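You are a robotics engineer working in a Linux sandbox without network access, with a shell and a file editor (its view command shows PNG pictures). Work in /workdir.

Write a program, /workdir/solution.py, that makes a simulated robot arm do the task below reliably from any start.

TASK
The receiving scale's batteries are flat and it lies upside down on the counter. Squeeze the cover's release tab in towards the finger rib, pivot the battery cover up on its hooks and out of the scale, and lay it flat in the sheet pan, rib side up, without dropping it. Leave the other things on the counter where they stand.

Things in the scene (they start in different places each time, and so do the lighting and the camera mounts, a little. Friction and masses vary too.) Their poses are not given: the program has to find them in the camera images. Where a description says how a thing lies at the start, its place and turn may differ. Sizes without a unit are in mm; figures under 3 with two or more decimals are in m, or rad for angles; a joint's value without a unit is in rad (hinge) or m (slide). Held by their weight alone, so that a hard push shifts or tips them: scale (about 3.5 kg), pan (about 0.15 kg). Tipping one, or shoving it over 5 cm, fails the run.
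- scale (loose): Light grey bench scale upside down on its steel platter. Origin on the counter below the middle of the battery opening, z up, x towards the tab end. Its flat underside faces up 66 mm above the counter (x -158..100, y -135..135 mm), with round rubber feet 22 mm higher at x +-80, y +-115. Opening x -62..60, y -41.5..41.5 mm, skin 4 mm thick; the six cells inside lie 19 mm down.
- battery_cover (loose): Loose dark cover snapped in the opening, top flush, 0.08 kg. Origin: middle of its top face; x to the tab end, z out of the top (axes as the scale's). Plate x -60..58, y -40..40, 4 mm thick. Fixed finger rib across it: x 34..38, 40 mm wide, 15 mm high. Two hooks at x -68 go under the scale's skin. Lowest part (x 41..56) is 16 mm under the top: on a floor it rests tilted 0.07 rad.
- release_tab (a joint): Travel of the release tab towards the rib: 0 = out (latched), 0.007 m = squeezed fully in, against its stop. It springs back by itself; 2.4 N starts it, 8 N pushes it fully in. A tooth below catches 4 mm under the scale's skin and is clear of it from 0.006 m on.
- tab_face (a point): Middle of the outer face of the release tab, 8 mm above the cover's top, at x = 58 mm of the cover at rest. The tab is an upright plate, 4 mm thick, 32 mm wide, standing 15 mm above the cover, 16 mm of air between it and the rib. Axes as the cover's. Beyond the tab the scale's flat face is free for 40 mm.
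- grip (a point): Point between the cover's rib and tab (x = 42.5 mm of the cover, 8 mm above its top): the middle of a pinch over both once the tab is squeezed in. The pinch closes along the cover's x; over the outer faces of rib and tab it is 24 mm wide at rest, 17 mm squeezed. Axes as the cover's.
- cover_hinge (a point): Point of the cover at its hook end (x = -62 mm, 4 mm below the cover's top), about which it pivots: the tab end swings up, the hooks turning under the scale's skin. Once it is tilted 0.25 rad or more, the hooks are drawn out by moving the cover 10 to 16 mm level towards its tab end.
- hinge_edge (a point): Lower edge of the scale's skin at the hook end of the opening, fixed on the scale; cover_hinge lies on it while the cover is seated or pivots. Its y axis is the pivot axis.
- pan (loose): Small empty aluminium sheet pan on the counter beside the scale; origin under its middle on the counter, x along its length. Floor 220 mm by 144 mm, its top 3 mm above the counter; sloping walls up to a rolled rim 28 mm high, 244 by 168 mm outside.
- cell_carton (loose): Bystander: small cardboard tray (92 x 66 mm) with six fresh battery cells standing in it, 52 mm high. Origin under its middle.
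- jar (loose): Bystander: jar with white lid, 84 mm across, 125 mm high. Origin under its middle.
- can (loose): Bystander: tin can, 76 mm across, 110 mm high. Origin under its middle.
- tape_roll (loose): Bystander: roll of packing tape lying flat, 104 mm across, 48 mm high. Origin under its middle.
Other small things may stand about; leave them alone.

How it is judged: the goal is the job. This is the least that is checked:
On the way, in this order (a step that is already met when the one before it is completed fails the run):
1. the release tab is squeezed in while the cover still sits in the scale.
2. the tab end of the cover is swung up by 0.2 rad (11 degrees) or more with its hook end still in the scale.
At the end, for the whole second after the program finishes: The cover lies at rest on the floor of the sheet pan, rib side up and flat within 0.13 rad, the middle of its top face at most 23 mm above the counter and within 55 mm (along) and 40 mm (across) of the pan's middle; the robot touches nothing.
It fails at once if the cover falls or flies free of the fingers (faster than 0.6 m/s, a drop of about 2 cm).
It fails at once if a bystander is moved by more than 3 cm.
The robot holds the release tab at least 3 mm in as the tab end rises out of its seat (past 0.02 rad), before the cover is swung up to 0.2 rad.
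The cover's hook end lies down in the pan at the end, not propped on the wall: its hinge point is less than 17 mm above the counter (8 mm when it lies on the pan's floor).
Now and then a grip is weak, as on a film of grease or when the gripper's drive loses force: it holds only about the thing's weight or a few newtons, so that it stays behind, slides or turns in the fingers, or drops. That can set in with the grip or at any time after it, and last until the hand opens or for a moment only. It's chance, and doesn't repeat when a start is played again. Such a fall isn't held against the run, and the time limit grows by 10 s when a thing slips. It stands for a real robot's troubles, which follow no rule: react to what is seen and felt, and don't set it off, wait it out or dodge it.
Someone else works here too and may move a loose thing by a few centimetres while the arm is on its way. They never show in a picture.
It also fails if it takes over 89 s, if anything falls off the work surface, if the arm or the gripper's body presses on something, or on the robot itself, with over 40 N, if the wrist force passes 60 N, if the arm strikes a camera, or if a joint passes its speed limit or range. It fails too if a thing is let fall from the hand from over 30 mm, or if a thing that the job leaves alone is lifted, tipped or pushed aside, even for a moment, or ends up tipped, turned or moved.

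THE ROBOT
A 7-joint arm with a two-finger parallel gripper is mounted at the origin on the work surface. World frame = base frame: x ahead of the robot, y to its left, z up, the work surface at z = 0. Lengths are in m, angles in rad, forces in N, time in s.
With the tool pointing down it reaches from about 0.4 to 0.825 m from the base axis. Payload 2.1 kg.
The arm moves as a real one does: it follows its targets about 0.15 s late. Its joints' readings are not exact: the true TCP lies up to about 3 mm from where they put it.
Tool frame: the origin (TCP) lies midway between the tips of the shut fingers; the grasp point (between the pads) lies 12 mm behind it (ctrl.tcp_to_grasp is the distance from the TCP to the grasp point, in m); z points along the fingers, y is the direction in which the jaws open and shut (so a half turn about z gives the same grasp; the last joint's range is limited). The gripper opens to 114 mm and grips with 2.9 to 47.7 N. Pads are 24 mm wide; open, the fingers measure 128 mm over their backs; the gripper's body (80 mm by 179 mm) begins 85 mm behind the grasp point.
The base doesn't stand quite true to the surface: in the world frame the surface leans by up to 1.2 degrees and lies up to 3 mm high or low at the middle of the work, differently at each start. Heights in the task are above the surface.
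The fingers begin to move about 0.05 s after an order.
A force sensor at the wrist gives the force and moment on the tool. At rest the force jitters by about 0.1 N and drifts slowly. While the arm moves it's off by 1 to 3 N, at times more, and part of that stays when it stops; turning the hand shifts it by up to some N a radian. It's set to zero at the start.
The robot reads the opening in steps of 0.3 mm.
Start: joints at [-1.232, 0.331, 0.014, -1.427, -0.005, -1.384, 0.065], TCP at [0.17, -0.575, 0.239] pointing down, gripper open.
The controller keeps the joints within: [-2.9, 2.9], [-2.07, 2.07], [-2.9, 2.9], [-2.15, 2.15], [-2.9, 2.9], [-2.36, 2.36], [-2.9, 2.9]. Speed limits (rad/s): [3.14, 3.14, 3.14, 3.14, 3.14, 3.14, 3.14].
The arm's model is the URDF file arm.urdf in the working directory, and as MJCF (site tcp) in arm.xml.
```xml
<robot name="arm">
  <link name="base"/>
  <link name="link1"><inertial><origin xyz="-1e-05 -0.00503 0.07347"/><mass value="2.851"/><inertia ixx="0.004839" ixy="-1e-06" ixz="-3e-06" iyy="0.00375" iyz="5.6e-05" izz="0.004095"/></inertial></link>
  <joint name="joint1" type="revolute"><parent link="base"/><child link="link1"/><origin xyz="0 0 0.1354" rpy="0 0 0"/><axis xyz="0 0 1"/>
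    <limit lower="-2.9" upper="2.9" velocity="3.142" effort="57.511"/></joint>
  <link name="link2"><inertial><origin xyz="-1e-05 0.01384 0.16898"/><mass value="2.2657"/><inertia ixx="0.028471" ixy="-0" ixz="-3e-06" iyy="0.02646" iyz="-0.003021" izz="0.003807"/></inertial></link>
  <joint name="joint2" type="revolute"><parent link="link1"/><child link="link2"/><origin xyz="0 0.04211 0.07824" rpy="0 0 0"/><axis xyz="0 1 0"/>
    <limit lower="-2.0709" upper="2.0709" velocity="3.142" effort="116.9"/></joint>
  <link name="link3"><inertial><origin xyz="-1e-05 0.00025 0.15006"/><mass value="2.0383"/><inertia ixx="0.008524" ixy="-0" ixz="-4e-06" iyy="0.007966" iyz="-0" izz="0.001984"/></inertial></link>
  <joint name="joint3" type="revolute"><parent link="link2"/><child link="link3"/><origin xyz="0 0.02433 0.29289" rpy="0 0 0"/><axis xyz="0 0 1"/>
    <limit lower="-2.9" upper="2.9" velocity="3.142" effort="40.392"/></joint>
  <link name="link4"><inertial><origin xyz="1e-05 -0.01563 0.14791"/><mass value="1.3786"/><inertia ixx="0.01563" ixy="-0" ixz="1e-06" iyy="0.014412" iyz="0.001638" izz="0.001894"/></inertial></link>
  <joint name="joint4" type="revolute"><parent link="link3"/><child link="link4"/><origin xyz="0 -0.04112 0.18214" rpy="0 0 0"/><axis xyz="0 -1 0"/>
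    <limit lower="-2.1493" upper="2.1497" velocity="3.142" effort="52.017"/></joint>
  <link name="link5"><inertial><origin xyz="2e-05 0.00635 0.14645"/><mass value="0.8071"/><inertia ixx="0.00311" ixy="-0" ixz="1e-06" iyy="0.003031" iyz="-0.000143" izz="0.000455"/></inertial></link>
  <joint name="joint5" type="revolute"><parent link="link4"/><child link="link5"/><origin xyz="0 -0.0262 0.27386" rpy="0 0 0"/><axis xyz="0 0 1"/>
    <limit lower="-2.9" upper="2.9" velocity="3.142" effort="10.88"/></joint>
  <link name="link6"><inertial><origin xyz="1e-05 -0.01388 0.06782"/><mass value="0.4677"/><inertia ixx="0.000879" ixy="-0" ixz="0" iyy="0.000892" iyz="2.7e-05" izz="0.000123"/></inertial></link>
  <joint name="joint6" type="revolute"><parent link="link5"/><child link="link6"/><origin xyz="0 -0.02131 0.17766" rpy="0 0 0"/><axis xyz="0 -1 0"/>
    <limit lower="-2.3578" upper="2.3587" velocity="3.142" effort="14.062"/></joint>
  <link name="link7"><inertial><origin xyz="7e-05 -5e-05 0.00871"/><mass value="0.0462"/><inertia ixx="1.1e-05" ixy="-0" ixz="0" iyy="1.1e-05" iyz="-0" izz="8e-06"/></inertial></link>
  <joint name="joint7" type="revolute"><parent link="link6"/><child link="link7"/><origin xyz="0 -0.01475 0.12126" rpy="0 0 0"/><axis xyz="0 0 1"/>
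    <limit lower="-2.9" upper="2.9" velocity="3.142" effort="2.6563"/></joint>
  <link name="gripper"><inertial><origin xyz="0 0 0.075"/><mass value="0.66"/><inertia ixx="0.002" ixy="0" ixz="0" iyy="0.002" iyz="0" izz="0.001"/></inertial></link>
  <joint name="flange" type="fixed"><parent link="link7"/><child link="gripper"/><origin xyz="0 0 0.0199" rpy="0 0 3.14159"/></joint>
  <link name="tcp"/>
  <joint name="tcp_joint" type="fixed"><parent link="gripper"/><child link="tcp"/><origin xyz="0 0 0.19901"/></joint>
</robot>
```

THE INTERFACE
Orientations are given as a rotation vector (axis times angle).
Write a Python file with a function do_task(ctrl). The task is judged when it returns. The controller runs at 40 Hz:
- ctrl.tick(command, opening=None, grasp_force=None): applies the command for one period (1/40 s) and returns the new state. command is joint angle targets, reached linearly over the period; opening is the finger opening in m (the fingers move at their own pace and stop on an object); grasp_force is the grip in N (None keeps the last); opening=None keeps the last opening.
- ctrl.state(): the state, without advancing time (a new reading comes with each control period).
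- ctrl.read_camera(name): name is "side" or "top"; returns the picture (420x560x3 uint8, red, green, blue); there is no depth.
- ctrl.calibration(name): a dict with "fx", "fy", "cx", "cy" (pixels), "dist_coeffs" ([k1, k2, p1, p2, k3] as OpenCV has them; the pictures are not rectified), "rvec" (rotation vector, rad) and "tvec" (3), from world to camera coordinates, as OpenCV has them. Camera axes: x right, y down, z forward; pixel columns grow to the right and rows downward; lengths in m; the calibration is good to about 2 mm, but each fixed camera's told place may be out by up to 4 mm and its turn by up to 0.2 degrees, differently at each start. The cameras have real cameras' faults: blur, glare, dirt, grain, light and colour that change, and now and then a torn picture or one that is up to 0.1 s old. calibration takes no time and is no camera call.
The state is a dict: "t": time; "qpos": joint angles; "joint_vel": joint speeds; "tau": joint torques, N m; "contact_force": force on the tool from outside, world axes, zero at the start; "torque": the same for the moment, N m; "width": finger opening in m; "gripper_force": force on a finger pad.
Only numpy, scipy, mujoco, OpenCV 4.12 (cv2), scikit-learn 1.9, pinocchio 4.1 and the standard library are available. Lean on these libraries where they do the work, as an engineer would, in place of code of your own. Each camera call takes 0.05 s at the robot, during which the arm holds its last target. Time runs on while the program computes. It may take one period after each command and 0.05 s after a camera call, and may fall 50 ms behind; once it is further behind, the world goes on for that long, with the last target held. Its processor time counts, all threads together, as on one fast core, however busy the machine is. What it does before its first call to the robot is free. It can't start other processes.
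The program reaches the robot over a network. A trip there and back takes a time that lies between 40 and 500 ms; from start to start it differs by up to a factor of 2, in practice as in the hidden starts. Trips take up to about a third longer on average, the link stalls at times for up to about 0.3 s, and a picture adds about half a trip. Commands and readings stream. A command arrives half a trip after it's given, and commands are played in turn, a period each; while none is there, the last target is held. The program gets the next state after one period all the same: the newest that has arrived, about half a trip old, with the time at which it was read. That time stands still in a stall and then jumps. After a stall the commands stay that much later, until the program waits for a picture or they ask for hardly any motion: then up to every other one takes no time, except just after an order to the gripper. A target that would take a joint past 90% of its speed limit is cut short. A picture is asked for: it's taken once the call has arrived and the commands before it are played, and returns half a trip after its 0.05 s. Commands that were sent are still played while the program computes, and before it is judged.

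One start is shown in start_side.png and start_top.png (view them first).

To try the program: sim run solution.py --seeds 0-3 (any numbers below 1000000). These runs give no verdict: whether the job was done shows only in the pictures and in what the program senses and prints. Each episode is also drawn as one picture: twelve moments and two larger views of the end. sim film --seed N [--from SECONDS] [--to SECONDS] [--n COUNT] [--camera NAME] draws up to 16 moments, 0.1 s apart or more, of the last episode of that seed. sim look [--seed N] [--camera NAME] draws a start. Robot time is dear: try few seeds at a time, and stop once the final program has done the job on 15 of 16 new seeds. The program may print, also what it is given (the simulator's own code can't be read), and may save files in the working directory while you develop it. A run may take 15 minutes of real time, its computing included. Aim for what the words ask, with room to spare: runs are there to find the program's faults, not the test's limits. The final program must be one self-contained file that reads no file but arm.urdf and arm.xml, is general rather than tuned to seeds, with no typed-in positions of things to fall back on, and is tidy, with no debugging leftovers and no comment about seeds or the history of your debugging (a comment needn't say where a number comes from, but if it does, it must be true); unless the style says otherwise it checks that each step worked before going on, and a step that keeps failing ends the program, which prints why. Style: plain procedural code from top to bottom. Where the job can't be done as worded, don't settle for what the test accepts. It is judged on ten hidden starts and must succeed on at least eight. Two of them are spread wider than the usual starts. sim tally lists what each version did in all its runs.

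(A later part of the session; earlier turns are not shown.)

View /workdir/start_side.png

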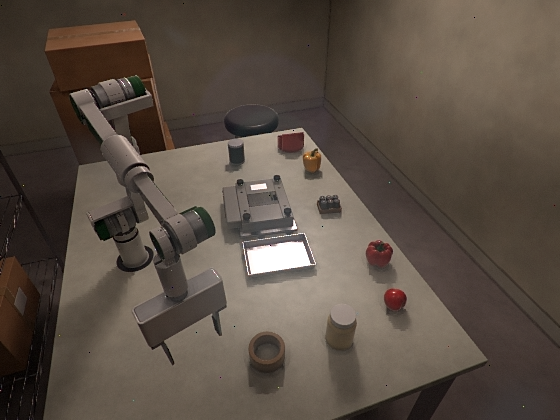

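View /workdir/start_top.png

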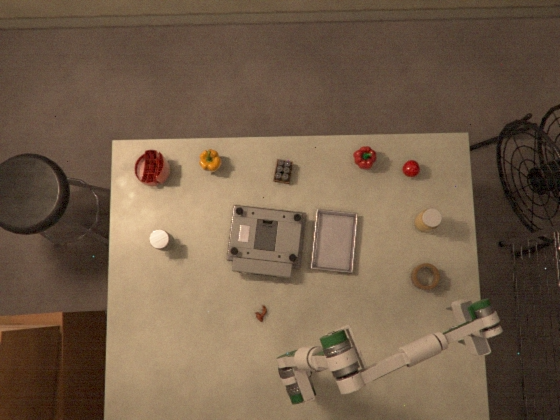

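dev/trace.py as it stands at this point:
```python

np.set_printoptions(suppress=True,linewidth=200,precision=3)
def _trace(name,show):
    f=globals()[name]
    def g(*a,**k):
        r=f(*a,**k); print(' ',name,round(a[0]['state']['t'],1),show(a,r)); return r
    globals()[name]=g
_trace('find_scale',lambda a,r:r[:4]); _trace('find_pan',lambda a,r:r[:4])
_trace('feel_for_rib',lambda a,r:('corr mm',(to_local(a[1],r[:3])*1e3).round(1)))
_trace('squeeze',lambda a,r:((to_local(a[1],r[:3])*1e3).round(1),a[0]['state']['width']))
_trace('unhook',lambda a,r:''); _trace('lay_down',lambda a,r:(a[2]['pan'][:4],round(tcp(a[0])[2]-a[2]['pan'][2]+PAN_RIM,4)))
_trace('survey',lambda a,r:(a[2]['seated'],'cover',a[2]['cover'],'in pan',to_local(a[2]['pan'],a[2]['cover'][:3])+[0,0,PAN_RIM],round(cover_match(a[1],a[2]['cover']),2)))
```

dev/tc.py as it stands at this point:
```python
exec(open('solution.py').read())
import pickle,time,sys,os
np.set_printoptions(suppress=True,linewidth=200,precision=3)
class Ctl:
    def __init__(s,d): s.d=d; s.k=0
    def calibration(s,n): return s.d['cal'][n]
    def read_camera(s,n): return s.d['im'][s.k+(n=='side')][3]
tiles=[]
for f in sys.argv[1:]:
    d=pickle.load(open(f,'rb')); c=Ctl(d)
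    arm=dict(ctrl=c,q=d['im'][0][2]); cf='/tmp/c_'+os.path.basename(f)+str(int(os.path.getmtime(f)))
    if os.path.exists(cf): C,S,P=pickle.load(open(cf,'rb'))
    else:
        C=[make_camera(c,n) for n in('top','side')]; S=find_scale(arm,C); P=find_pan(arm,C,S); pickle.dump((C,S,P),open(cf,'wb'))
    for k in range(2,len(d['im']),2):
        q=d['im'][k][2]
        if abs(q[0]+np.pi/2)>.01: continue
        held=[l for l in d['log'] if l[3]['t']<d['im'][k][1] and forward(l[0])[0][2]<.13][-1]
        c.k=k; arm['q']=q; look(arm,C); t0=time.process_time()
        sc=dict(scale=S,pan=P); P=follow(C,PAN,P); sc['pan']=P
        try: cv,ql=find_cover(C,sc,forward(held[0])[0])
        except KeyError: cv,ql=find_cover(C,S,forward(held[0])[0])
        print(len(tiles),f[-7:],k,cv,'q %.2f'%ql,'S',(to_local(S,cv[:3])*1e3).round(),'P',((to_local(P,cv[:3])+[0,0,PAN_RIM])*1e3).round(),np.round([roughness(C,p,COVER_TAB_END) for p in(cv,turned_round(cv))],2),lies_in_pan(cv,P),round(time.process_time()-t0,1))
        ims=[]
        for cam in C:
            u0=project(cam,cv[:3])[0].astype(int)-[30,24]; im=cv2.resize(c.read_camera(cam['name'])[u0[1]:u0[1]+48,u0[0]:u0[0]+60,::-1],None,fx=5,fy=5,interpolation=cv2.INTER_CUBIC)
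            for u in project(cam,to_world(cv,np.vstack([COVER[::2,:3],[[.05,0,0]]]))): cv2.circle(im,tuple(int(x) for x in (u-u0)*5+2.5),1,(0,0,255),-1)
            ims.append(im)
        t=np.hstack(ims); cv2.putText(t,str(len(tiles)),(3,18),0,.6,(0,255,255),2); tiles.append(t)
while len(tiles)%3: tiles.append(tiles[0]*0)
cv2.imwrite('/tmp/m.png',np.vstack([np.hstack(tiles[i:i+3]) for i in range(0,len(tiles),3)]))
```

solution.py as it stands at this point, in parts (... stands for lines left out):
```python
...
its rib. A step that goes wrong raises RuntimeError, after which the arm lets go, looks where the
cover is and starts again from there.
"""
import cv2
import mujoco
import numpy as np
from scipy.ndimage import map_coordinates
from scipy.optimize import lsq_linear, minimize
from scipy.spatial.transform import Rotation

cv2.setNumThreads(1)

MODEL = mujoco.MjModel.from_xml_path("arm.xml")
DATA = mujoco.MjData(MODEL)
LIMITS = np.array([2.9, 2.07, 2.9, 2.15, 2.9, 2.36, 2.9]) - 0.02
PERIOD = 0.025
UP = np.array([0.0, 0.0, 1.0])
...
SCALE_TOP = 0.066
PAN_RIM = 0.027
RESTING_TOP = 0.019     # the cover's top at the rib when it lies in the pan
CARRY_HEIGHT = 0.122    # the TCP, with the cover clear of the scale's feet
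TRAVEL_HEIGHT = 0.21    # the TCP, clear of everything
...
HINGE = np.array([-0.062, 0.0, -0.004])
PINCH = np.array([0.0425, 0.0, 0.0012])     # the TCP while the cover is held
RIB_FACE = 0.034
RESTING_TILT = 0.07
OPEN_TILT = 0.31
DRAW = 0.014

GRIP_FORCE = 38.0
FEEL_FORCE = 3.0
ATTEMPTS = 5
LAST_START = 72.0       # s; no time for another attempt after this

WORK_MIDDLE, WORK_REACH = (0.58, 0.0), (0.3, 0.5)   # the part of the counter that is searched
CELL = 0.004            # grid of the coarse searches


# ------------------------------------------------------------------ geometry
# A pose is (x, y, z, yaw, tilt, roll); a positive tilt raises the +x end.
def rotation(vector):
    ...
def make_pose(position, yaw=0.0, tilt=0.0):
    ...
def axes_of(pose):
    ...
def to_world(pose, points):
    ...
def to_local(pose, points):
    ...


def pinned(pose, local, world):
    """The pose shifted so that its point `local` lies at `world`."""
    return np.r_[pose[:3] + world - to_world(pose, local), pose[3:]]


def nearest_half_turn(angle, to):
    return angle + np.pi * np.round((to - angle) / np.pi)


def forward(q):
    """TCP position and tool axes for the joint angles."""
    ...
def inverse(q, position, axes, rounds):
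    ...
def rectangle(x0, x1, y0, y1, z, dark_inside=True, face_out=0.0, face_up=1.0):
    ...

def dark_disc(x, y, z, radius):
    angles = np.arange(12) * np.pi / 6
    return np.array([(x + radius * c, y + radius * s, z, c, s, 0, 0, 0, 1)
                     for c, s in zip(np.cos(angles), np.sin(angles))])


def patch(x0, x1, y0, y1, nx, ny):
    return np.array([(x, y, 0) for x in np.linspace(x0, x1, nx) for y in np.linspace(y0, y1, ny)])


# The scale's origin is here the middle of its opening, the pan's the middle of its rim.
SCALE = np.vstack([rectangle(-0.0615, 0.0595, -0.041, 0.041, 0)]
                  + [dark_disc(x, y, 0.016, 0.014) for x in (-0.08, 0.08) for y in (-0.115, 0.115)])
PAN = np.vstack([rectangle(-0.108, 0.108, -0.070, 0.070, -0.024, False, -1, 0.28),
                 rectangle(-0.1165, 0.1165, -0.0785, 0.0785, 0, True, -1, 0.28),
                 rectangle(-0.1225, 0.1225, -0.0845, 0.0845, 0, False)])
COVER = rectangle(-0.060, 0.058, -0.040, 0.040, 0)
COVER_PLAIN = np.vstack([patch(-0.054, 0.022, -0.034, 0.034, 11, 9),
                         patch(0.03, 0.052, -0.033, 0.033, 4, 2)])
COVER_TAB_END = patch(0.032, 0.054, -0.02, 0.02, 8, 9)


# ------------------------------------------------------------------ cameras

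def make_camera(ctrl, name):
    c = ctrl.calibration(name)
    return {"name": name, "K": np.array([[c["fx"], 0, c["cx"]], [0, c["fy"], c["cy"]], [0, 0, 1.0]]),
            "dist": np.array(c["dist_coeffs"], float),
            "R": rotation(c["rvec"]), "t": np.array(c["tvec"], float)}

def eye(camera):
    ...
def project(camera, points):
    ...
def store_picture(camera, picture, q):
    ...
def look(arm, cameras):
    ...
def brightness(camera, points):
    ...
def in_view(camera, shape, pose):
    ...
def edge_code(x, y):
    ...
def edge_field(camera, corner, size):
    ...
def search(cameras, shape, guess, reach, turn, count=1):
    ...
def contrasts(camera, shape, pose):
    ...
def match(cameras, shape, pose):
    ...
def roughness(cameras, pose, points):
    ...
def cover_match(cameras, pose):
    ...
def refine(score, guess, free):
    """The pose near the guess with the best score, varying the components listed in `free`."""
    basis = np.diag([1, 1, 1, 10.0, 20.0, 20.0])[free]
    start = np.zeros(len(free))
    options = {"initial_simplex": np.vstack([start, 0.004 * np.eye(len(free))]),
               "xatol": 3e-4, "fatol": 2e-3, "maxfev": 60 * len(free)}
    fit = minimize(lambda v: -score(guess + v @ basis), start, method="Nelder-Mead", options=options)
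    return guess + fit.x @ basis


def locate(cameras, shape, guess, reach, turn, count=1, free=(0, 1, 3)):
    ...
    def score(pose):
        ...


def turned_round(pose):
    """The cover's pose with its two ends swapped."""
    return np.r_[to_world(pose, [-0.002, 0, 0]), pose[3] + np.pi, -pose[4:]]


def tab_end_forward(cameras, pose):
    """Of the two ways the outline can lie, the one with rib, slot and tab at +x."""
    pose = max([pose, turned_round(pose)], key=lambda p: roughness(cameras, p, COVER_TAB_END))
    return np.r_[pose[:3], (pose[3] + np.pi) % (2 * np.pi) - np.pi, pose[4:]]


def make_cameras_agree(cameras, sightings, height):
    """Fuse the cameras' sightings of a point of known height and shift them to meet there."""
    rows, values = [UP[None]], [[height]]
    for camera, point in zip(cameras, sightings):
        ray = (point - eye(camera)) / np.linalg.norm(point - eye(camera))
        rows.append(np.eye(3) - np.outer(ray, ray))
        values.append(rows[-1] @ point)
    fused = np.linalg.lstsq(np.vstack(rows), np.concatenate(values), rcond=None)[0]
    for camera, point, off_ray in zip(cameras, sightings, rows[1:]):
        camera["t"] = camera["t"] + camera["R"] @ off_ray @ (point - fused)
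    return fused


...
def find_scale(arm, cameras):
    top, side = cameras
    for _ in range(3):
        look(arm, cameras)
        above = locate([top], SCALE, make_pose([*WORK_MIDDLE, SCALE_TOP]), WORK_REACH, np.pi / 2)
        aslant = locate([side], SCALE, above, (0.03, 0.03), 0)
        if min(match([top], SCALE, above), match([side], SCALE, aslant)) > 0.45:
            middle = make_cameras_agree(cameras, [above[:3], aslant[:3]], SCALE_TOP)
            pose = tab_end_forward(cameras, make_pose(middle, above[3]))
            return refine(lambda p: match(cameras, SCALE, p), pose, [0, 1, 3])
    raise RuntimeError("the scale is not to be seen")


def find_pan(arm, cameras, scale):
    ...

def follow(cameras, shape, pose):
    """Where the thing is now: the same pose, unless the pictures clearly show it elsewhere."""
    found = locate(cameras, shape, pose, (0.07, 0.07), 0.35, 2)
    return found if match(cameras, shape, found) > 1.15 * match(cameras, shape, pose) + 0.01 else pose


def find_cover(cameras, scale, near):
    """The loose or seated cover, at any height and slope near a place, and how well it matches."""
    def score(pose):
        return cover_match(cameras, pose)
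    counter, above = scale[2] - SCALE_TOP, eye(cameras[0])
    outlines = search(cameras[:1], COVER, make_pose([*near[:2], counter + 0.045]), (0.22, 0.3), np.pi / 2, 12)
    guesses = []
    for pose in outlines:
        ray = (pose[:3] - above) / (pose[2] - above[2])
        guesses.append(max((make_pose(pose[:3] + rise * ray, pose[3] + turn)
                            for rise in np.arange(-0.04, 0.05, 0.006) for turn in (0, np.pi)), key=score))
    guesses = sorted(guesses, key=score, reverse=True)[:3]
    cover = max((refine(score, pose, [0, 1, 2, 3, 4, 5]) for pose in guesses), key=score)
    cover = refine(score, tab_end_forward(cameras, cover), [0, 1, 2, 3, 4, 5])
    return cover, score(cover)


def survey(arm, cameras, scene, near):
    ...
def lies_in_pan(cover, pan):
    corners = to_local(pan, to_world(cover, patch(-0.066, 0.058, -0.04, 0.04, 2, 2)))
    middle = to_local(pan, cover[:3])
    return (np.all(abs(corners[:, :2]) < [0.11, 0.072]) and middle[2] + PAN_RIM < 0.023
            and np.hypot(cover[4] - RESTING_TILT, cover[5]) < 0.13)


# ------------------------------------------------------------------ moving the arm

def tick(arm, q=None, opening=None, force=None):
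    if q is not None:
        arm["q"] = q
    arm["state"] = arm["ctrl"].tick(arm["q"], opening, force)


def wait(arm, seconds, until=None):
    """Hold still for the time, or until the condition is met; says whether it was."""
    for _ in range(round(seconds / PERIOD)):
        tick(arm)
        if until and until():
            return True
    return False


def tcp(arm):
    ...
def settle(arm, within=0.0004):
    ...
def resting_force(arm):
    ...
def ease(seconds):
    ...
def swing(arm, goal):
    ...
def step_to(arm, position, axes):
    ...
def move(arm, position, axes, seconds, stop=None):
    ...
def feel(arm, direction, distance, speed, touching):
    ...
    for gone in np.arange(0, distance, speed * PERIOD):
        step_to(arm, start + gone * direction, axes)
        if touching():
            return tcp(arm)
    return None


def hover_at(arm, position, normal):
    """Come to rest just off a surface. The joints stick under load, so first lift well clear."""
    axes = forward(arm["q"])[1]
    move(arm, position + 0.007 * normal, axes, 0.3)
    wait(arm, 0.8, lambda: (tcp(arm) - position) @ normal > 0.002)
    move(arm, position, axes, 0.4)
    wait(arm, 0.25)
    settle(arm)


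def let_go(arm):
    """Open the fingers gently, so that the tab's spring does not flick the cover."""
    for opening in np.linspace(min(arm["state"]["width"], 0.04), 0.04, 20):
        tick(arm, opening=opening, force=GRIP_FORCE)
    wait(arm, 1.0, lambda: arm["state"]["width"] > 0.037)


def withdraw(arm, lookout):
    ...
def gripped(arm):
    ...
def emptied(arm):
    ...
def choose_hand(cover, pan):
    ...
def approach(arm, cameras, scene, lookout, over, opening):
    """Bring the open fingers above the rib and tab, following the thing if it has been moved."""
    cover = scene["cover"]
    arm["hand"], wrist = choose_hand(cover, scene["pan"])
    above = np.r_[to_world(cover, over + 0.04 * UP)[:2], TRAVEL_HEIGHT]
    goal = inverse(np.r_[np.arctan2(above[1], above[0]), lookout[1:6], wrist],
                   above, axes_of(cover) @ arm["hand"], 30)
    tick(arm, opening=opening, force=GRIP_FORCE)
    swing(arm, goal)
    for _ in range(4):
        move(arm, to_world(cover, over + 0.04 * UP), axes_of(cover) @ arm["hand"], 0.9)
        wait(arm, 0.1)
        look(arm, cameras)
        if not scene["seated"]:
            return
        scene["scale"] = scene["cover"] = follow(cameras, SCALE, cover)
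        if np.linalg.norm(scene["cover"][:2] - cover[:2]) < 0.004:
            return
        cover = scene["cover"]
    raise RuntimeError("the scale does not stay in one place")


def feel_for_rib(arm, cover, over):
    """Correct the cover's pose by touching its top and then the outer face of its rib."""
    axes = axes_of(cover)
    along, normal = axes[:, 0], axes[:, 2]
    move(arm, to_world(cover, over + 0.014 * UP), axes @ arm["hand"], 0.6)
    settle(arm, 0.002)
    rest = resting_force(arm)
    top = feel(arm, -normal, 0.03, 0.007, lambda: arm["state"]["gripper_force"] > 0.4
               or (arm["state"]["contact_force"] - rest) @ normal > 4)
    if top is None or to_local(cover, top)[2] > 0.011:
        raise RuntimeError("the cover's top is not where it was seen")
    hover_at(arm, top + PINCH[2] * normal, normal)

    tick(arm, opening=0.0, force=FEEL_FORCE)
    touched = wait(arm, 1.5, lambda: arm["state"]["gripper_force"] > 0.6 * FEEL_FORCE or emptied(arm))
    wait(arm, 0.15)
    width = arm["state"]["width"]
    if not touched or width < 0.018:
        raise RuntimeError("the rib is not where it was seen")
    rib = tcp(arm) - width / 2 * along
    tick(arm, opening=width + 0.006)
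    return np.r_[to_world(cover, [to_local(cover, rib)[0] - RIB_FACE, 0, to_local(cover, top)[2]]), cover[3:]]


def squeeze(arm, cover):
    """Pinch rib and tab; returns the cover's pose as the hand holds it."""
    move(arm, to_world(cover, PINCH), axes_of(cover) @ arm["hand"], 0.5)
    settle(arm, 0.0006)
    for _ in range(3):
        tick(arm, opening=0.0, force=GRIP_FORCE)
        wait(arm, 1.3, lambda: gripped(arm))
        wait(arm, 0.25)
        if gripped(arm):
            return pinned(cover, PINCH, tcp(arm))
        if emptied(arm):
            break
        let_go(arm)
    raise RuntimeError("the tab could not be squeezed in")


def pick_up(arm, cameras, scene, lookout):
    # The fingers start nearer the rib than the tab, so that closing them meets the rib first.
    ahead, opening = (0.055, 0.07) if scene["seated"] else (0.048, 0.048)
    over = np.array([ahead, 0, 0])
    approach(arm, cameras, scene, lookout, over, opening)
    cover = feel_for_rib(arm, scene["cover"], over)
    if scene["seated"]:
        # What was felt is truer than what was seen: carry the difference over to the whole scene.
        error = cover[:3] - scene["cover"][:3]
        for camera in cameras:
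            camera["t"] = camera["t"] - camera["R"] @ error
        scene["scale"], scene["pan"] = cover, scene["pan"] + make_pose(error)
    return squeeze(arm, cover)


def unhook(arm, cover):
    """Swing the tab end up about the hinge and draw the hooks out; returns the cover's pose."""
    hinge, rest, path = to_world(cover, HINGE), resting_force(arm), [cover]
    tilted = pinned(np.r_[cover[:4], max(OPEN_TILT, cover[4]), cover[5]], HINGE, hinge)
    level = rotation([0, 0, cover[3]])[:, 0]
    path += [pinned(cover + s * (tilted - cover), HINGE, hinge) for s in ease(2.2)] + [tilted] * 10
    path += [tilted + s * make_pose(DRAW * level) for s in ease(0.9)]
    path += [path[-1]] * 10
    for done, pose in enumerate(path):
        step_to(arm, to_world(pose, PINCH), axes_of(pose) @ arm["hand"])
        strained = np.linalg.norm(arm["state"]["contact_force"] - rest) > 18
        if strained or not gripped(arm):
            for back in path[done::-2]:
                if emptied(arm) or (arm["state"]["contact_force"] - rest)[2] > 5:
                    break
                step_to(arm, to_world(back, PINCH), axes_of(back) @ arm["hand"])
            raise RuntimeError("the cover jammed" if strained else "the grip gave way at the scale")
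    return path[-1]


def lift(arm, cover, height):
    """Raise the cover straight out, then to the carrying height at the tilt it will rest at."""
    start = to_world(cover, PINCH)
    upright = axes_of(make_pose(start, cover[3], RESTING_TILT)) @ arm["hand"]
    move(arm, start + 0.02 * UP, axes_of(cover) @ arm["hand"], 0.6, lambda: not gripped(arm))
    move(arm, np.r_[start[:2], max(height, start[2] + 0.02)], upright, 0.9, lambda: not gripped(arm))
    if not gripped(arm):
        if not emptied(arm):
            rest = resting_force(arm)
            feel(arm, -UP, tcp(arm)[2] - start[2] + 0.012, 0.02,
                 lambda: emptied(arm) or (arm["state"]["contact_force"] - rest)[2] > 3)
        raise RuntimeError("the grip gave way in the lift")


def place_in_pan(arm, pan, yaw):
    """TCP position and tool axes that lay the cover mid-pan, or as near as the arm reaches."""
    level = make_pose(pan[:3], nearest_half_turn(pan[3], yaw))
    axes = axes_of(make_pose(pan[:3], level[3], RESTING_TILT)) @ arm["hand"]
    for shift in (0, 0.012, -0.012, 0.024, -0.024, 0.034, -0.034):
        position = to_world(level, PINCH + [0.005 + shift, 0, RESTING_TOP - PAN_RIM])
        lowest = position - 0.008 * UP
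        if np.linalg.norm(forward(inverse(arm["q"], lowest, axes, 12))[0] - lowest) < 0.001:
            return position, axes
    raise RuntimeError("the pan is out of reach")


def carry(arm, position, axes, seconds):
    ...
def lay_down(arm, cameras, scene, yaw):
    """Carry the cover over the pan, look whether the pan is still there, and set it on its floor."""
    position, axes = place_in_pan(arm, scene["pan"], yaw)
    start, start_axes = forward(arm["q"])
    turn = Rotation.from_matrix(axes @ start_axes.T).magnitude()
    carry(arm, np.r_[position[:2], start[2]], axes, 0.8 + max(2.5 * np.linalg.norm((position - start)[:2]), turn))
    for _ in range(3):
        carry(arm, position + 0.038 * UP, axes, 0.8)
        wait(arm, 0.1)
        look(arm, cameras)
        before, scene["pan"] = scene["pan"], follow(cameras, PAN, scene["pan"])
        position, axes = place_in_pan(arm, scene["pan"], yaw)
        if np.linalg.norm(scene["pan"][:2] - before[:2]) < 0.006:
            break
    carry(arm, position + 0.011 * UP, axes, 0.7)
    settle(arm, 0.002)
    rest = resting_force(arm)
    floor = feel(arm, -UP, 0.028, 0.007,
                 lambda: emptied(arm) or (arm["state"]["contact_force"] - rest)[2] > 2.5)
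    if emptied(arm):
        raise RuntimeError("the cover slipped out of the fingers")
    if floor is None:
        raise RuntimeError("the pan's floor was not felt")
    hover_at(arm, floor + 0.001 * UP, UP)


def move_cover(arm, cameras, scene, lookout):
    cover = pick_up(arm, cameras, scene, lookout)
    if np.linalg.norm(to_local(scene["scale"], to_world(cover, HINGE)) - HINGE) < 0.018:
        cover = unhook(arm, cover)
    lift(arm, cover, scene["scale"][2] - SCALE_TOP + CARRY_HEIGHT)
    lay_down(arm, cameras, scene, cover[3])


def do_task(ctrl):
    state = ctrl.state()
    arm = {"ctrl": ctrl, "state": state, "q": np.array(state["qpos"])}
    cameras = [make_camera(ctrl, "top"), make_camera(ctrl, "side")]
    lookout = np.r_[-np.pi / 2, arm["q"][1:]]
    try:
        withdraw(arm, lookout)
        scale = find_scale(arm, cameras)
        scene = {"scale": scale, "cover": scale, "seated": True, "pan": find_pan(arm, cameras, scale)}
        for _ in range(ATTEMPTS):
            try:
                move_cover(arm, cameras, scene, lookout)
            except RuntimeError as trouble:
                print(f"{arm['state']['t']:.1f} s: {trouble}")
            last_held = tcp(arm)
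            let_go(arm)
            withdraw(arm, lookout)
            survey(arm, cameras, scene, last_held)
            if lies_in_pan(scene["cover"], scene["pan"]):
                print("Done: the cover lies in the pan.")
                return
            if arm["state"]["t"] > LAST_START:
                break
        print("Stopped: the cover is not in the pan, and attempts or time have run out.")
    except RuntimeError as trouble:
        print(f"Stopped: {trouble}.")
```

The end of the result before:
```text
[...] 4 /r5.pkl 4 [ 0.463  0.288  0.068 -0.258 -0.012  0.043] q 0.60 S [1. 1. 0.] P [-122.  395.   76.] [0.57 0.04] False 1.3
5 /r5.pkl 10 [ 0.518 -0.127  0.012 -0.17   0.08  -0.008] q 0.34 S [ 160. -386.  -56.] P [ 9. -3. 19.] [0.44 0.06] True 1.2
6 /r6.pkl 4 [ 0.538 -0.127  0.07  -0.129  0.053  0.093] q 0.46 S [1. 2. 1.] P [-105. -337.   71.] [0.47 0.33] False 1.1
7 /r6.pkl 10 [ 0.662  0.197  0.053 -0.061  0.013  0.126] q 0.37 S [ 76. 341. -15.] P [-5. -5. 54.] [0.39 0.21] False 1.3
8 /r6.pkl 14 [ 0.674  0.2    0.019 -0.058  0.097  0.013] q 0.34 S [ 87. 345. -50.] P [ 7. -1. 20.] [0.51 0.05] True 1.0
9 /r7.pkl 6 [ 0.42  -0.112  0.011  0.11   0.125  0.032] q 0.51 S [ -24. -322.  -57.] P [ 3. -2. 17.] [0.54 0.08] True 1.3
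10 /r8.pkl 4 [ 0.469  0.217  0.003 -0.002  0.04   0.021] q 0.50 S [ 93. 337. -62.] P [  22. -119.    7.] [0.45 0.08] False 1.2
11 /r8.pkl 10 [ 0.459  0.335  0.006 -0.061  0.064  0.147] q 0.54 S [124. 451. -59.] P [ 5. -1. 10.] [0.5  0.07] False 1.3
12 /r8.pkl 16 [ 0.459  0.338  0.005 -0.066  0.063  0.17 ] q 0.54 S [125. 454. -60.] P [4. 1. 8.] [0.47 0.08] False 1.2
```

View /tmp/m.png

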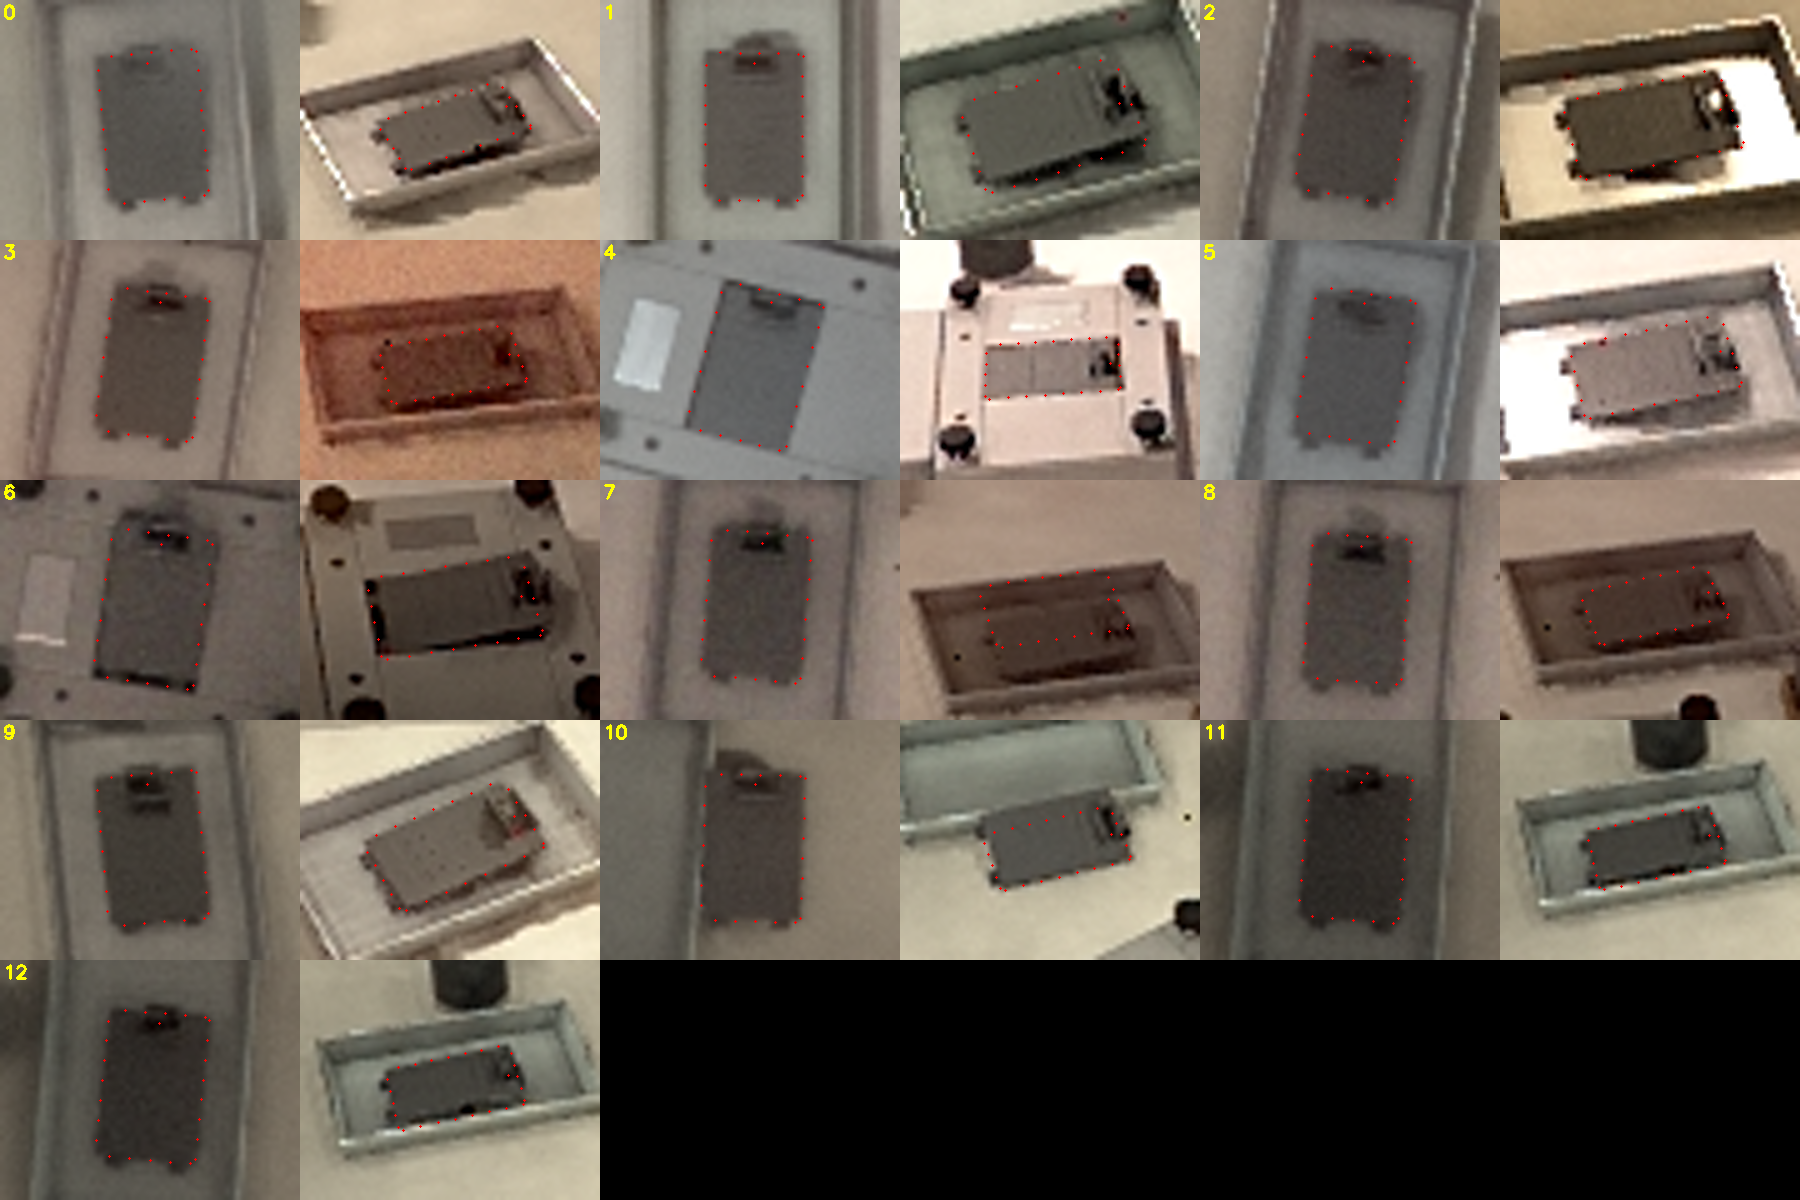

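```bash
cd /workdir; python - <<'E'
s=open('solution.py').read()
def rep(a,b):
    global s
    assert s.count(a)==1,a
    s=s.replace(a,b)
def repf(start,end,b):
    global s
    i=s.index(start); j=s.index(end,i); s=s[:i]+b+s[j:]
rep("import lsq_linear, minimize","import linprog, lsq_linear, minimize")
rep('''COVER_TAB_END = patch(0.032, 0.054, -0.02, 0.02, 8, 9)
''','''COVER_TAB_END = patch(0.032, 0.054, -0.02, 0.02, 8, 9)
COVER_UNDERSIDE = np.vstack([patch(-0.06, 0.058, -0.04, 0.04, 13, 9) - 0.004 * UP,
                             patch(-0.068, -0.062, -0.025, 0.025, 2, 2) - 0.008 * UP,
                             patch(0.041, 0.056, -0.015, 0.015, 2, 2) - 0.016 * UP])
''')
rep("def patch(x0, x1, y0, y1, nx, ny):\n    return np.array([(x, y, 0)","def patch(x0, x1, y0, y1, nx, ny):\n    return np.array([(x, y, 0.0)")
repf("def find_cover(","# ------------------------------------------------------------------ moving",'''def ground_height(scene, points):
    """Height of whatever lies below each point: the counter, the pan or the scale."""
    scale, pan = scene["scale"], scene["pan"]
    between = pan[:2] - scale[:2]
    share = (points[:, :2] - scale[:2]) @ between / (between @ between)
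    counter = (1 - share) * (scale[2] - SCALE_TOP) + share * (pan[2] - PAN_RIM)
    x, y, _ = to_local(scale, points).T
    along, across, _ = abs(to_local(pan, points)).T
    return counter + np.select([np.hypot(abs(x) - 0.08, abs(y) - 0.115) < 0.014,
                                (abs(x) < 0.06) & (abs(y) < 0.04),
                                (x > -0.158) & (x < 0.1) & (abs(y) < 0.135),
                                (along < 0.114) & (across < 0.076),
                                (along < 0.124) & (across < 0.086)],
                               [SCALE_TOP + 0.022, SCALE_TOP - 0.019, SCALE_TOP, 0.003, PAN_RIM])


def in_opening(scale, cover):
    x, y, _ = to_local(scale, cover[:3])
    return -0.008 < x < 0.02 and abs(y) < 0.006 and np.cos(cover[3] - scale[3]) > np.cos(0.1)


def at_height(camera, pose, height):
    """The pose slid along the camera's line of sight to another height."""
    ray = pose[:3] - eye(camera)
    return np.r_[pose[:3] + ray * (height - pose[2]) / ray[2], pose[3:]]


def come_to_rest(camera, scene, outline):
    """How a cover with this outline in the camera lies: as low as the things under it allow."""
    scale = scene["scale"]
    cover = at_height(camera, outline, scale[2])
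    if in_opening(scale, cover):
        return np.r_[to_world(scale, [to_local(scale, cover[:3])[0], 0, 0]), scale[3:]]
    for _ in range(2):
        ground = ground_height(scene, to_world(make_pose(cover[:3], cover[3]), COVER_UNDERSIDE))
        lever = np.column_stack([np.ones(len(ground)), COVER_UNDERSIDE[:, :2]])
        height, tilt, roll = linprog([1, 0.003, 0], -lever, COVER_UNDERSIDE[:, 2] - ground,
                                     bounds=[(None, None), (-0.6, 0.6), (-0.6, 0.6)]).x
        cover = np.r_[at_height(camera, outline, height)[:4], tilt, roll]
    return cover


def find_cover(cameras, scene, near):
    """The cover, wherever it lies near a place, and how well it matches.

    Its outline comes from the top camera; from the side its shadow is too like its edge.
    """
    top = cameras[:1]
    guess = make_pose([*near[:2], scene["scale"][2] - 0.025])
    outlines = search(top, COVER, guess, (0.22, 0.3), np.pi / 2, 12)
    outlines = sorted(outlines, key=lambda p: cover_match(top, p), reverse=True)[:4]
    outline = max((refine(lambda p: cover_match(top, p), pose, [0, 1, 3]) for pose in outlines),
                  key=lambda p: cover_match(top, p))
    ways = []
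    for way in (outline, turned_round(outline)):
        nudged = [come_to_rest(top[0], scene, way + make_pose(shift))
                  for shift in np.vstack([np.zeros(3), patch(-0.003, 0.003, -0.003, 0.003, 2, 2)])]
        scores = [cover_match(cameras, pose) for pose in nudged]
        ways.append(nudged[np.argmax(scores) if max(scores) > scores[0] + 0.05 else 0])
    cover = max(ways, key=lambda p: roughness(cameras, p, COVER_TAB_END))
    return np.r_[cover[:3], wrapped(cover[3]), cover[4:]], cover_match(top, outline)


def survey(arm, cameras, scene, near):
    """Look from the lookout and bring the scene up to date."""
    for _ in range(3):
        look(arm, cameras)
        scene["pan"] = follow(cameras, PAN, scene["pan"])
        scene["scale"] = follow(cameras, SCALE, scene["scale"])
        scene["cover"], quality = find_cover(cameras, scene, near)
        if quality > 0.15:
            return
    raise RuntimeError("the cover is not to be seen")


def lies_in_pan(cover, pan):
    along, across, height = to_local(pan, cover[:3])
    return (abs(along) < 0.045 and abs(across) < 0.033 and height + PAN_RIM < 0.019
            and np.hypot(cover[4], cover[5]) < 0.11)


''')
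repf("def tab_end_forward(","def make_cameras_agree","")
rep('''            pose = tab_end_forward(cameras, make_pose(middle, above[3]))
''','''            pose = max((make_pose(middle, wrapped(above[3] + turn)) for turn in (0, np.pi)),
                       key=lambda p: roughness(cameras, p, COVER_TAB_END))
''')
rep('''def nearest_half_turn(''','''def wrapped(angle):
    return (angle + np.pi) % (2 * np.pi) - np.pi


def nearest_half_turn(''')
rep('''    basis = np.diag([1, 1, 1, 10.0, 20.0, 20.0])[free]''','''    basis = np.diag([1, 1, 1, 10.0, 10.0, 10.0])[free]''')
rep('''        if not scene["seated"]:
            return
        scene["scale"] = scene["cover"] = follow(cameras, SCALE, cover)
        if np.linalg.norm(scene["cover"][:2] - cover[:2]) < 0.004:
            return
        cover = scene["cover"]
''','''        if not in_opening(scene["scale"], cover):
            return cover
        before, scene["scale"] = scene["scale"], follow(cameras, SCALE, scene["scale"])
        cover = np.r_[to_world(scene["scale"], to_local(before, cover[:3])), scene["scale"][3:]]
        if np.linalg.norm(scene["scale"][:2] - before[:2]) < 0.004:
            return cover
''')
rep('''following the thing if it has been moved."""''','''following the scale if it has been moved."""''')
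repf("def feel_for_rib(","def squeeze(",'''def feel_for_top(arm, cover, over, clearance):
    """Lower the open fingers until one touches the cover; returns the TCP there."""
    normal = axes_of(cover)[:, 2]
    move(arm, to_world(cover, over + clearance * UP), axes_of(cover) @ arm["hand"], 0.6)
    settle(arm, 0.002)
    rest = resting_force(arm)
    top = feel(arm, -normal, clearance + 0.02, 0.007, lambda: arm["state"]["gripper_force"] > 0.4
               or (arm["state"]["contact_force"] - rest) @ normal > 4)
    if top is None:
        raise RuntimeError("the cover's top is not where it was seen")
    return top


def feel_for_rib(arm, cover):
    """Close the fingers lightly on the rib; returns the cover's pose, corrected along its length."""
    tick(arm, opening=0.0, force=FEEL_FORCE)
    touched = wait(arm, 1.5, lambda: arm["state"]["gripper_force"] > 0.6 * FEEL_FORCE or emptied(arm))
    wait(arm, 0.1)
    width = arm["state"]["width"]
    if not touched or width < 0.018:
        raise RuntimeError("the rib is not where it was seen")
    rib = to_local(cover, tcp(arm))[0] - width / 2
    tick(arm, opening=width + 0.006)
    return np.r_[to_world(cover, [rib - RIB_FACE, 0, 0]), cover[3:]]


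''')
repf("def pick_up(","def unhook(",'''def pick_up(arm, cameras, scene, lookout):
    """Find the cover's top and rib by touch and pinch it; returns its pose in the hand."""
    # The fingers start nearer the rib than the tab, so that closing them meets the rib first.
    # Outside the opening they open less, to keep clear of whatever the cover lies against.
    in_scale = in_opening(scene["scale"], scene["cover"])
    ahead, opening = (0.055, 0.07) if in_scale else (0.048, 0.048)
    over, finger = np.array([ahead, 0, 0]), np.array([ahead - opening / 2, 0, 0])
    seen = approach(arm, cameras, scene, lookout, over, opening)
    rise = to_local(seen, feel_for_top(arm, seen, over, 0.024 if scene["touched"] else 0.016))[2]
    cover = seen
    if in_scale and scene["touched"] and rise > 0.0025:
        # The cover is ajar: its tab end lies on the scale's skin.
        cover = np.r_[seen[:4], min(rise / (finger - HINGE)[0], 0.12), 0]
    cover = pinned(cover, finger, to_world(seen, finger + rise * UP))
    hover_at(arm, to_world(cover, over + PINCH[2] * UP), axes_of(cover) @ arm["hand"])
    cover = feel_for_rib(arm, cover)
    if not scene["touched"]:
        # What was felt is truer than what was seen: carry the difference over to the whole scene.
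        error = cover[:3] - seen[:3]
        for camera in cameras:
            camera["t"] = camera["t"] - camera["R"] @ error
        scene.update(scale=cover, pan=scene["pan"] + make_pose(error), touched=True)
    return squeeze(arm, cover)


''')
repf("def hover_at(","def let_go(",'''def hover_at(arm, position, axes):
    """Come to rest just off a touched surface. The joints stick under load, so first lift clear."""
    move(arm, position - 0.007 * axes[:, 2], axes, 0.3)
    wait(arm, 0.8, lambda: (position - tcp(arm)) @ axes[:, 2] > 0.002)
    move(arm, position, axes, 0.4)
    wait(arm, 0.25)
    settle(arm)


''')
repf("    if not gripped(arm):\n        if not emptied(arm):\n            rest","def place_in_pan",'''    if not gripped(arm):
        raise RuntimeError("the grip gave way in the lift")


''')
repf("    floor = feel(arm, -UP, 0.028","def move_cover",'''
    def pressing(force):
        return lambda: emptied(arm) or (arm["state"]["contact_force"] - rest)[2] > force

    floor = feel(arm, -UP, 0.028, 0.007, pressing(2.5))
    if floor is not None and floor[2] > position[2] + 0.006:
        # Too early: the cover has turned in the fingers. Press on a little to level it.
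        feel(arm, -UP, floor[2] - position[2], 0.005, pressing(8))
        floor = tcp(arm)
    if emptied(arm):
        raise RuntimeError("the cover slipped out of the fingers")
    if floor is None:
        raise RuntimeError("the pan's floor was not felt")
    hover_at(arm, floor + 0.001 * UP, axes)


def put_down(arm):
    """If the cover is still between the fingers, lower it onto whatever is below."""
    if arm["state"]["gripper_force"] > 0.5 and 0.012 < arm["state"]["width"] < 0.032:
        settle(arm, 0.002)
        rest = resting_force(arm)
        feel(arm, -UP, CARRY_HEIGHT, 0.012,
             lambda: emptied(arm) or (arm["state"]["contact_force"] - rest)[2] > 2.5)
        position, axes = forward(arm["state"]["qpos"])
        hover_at(arm, position + 0.001 * UP, axes)


''')
repf('''        scene = {"scale"''','''    except RuntimeError as trouble:
        print(f"Stopped''','''        scene = {"scale": scale, "cover": scale, "pan": find_pan(arm, cameras, scale), "touched": False}
        last_start = LAST_START
        while arm["state"]["t"] < last_start:
            try:
                move_cover(arm, cameras, scene, lookout)
            except RuntimeError as trouble:
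                print(f"{arm['state']['t']:.1f} s: {trouble}")
                last_start = LAST_START_AFTER_SLIP
                put_down(arm)
            last_held = tcp(arm)
            let_go(arm)
            withdraw(arm, lookout)
            survey(arm, cameras, scene, last_held)
            if lies_in_pan(scene["cover"], scene["pan"]):
                print("Done: the cover lies in the pan.")
                return
        print("Stopped: the cover is not in the pan, and there is no time for another attempt.")
''')
rep('''ATTEMPTS = 5
LAST_START = 72.0       # s; no time for another attempt after this
''','''LAST_START, LAST_START_AFTER_SLIP = 57.0, 68.0      # s; a later attempt would run out of time
''')
rep('''def wait(arm, seconds, until=None):
    """Hold still for the time, or until the condition is met; says whether it was."""''','''def wait(arm, seconds, until=None):
    """Hold still for the time, or until the condition is met; says whether it was met."""''')
open('solution.py','w').write(s)
s=open('dev/trace.py').read()
s=s.replace('''(a[2]['seated'],''','''(in_opening(a[2]['scale'],a[2]['cover']),''')
s+="_trace('feel_for_top',lambda a,r:(to_local(a[1],r)*1e3).round(1))\n"
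open('dev/trace.py','w').write(s)
s=open('dev/tc.py').read()
s=s.replace("lies_in_pan(cv,P),","lies_in_pan(cv,P),'open %.2f'%cover_match(C[:1],refine(lambda p:cover_match(C[:1],p),S,[0,1,3])),")
open('dev/tc.py','w').write(s)
E
python dev/tc.py data/keep/*.pkl
```

View /tmp/m.png

```text
0 /r0.pkl 6 [0.577 0.215 0.02  0.109 0.075 0.011] q 0.40 S [-249.  439.  -44.] P [ 3. -7. 16.] [0.32 0.06] True open 0.48 0.7
1 /r1.pkl 6 [ 0.41  -0.171  0.012 -0.029  0.073  0.   ] q 0.60 S [-352. -283.  -50.] P [-2.  0. 16.] [0.61 0.07] True open 0.49 0.7
2 /r3.pkl 8 [ 0.529 -0.178  0.014 -0.134  0.074 -0.001] q 0.48 S [  76. -432.  -50.] P [ 4.  1. 16.] [0.54 0.07] True open 0.49 0.6
3 /r4.pkl 6 [ 0.597  0.136  0.015 -0.13   0.074 -0.004] q 0.58 S [-173.  393.  -52.] P [ 2. -2. 16.] [0.56 0.1 ] True open 0.49 0.6
4 /r5.pkl 4 [ 0.464  0.287  0.068 -0.258  0.     0.   ] q 0.52 S [1. 0. 0.] P [-121.  394.   76.] [0.58 0.04] False open 0.59 0.6
5 /r5.pkl 10 [ 0.518 -0.126  0.009 -0.186  0.067  0.022] q 0.41 S [ 159. -386.  -60.] P [ 8. -3. 16.] [0.43 0.06] True open 0.52 0.6
6 /r6.pkl 4 [ 0.538 -0.129  0.068 -0.148  0.     0.   ] q 0.40 S [2. 0. 0.] P [-105. -339.   70.] [0.44 0.32] False open 0.43 0.5
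7 /r6.pkl 10 [ 0.669  0.201  0.015 -0.048  0.07  -0.01 ] q 0.51 S [ 82. 345. -54.] P [ 2. -1. 16.] [0.51 0.08] True open 0.46 0.6
8 /r6.pkl 14 [ 0.668  0.201  0.015 -0.034  0.07  -0.01 ] q 0.49 S [ 81. 345. -54.] P [ 1. -1. 16.] [0.51 0.09] True open 0.44 0.6
9 /r7.pkl 6 [ 0.419 -0.112  0.01   0.151  0.086  0.02 ] q 0.68 S [ -25. -322.  -58.] P [ 2. -2. 16.] [0.52 0.09] True open 0.48 0.6
10 /r8.pkl 4 [0.467 0.216 0.016 0.005 0.036 0.333] q 0.53 S [ 91. 337. -48.] P [  19. -120.   20.] [0.47 0.09] False open 0.46 0.6
11 /r8.pkl 10 [ 0.457  0.334  0.012 -0.055  0.074 -0.005] q 0.54 S [121. 451. -52.] P [ 2. -3. 16.] [0.46 0.08] True open 0.45 0.6
12 /r8.pkl 16 [ 0.456  0.336  0.012 -0.059  0.074 -0.005] q 0.55 S [122. 453. -52.] P [ 2. -1. 16.] [0.42 0.09] True open 0.47 0.6
```

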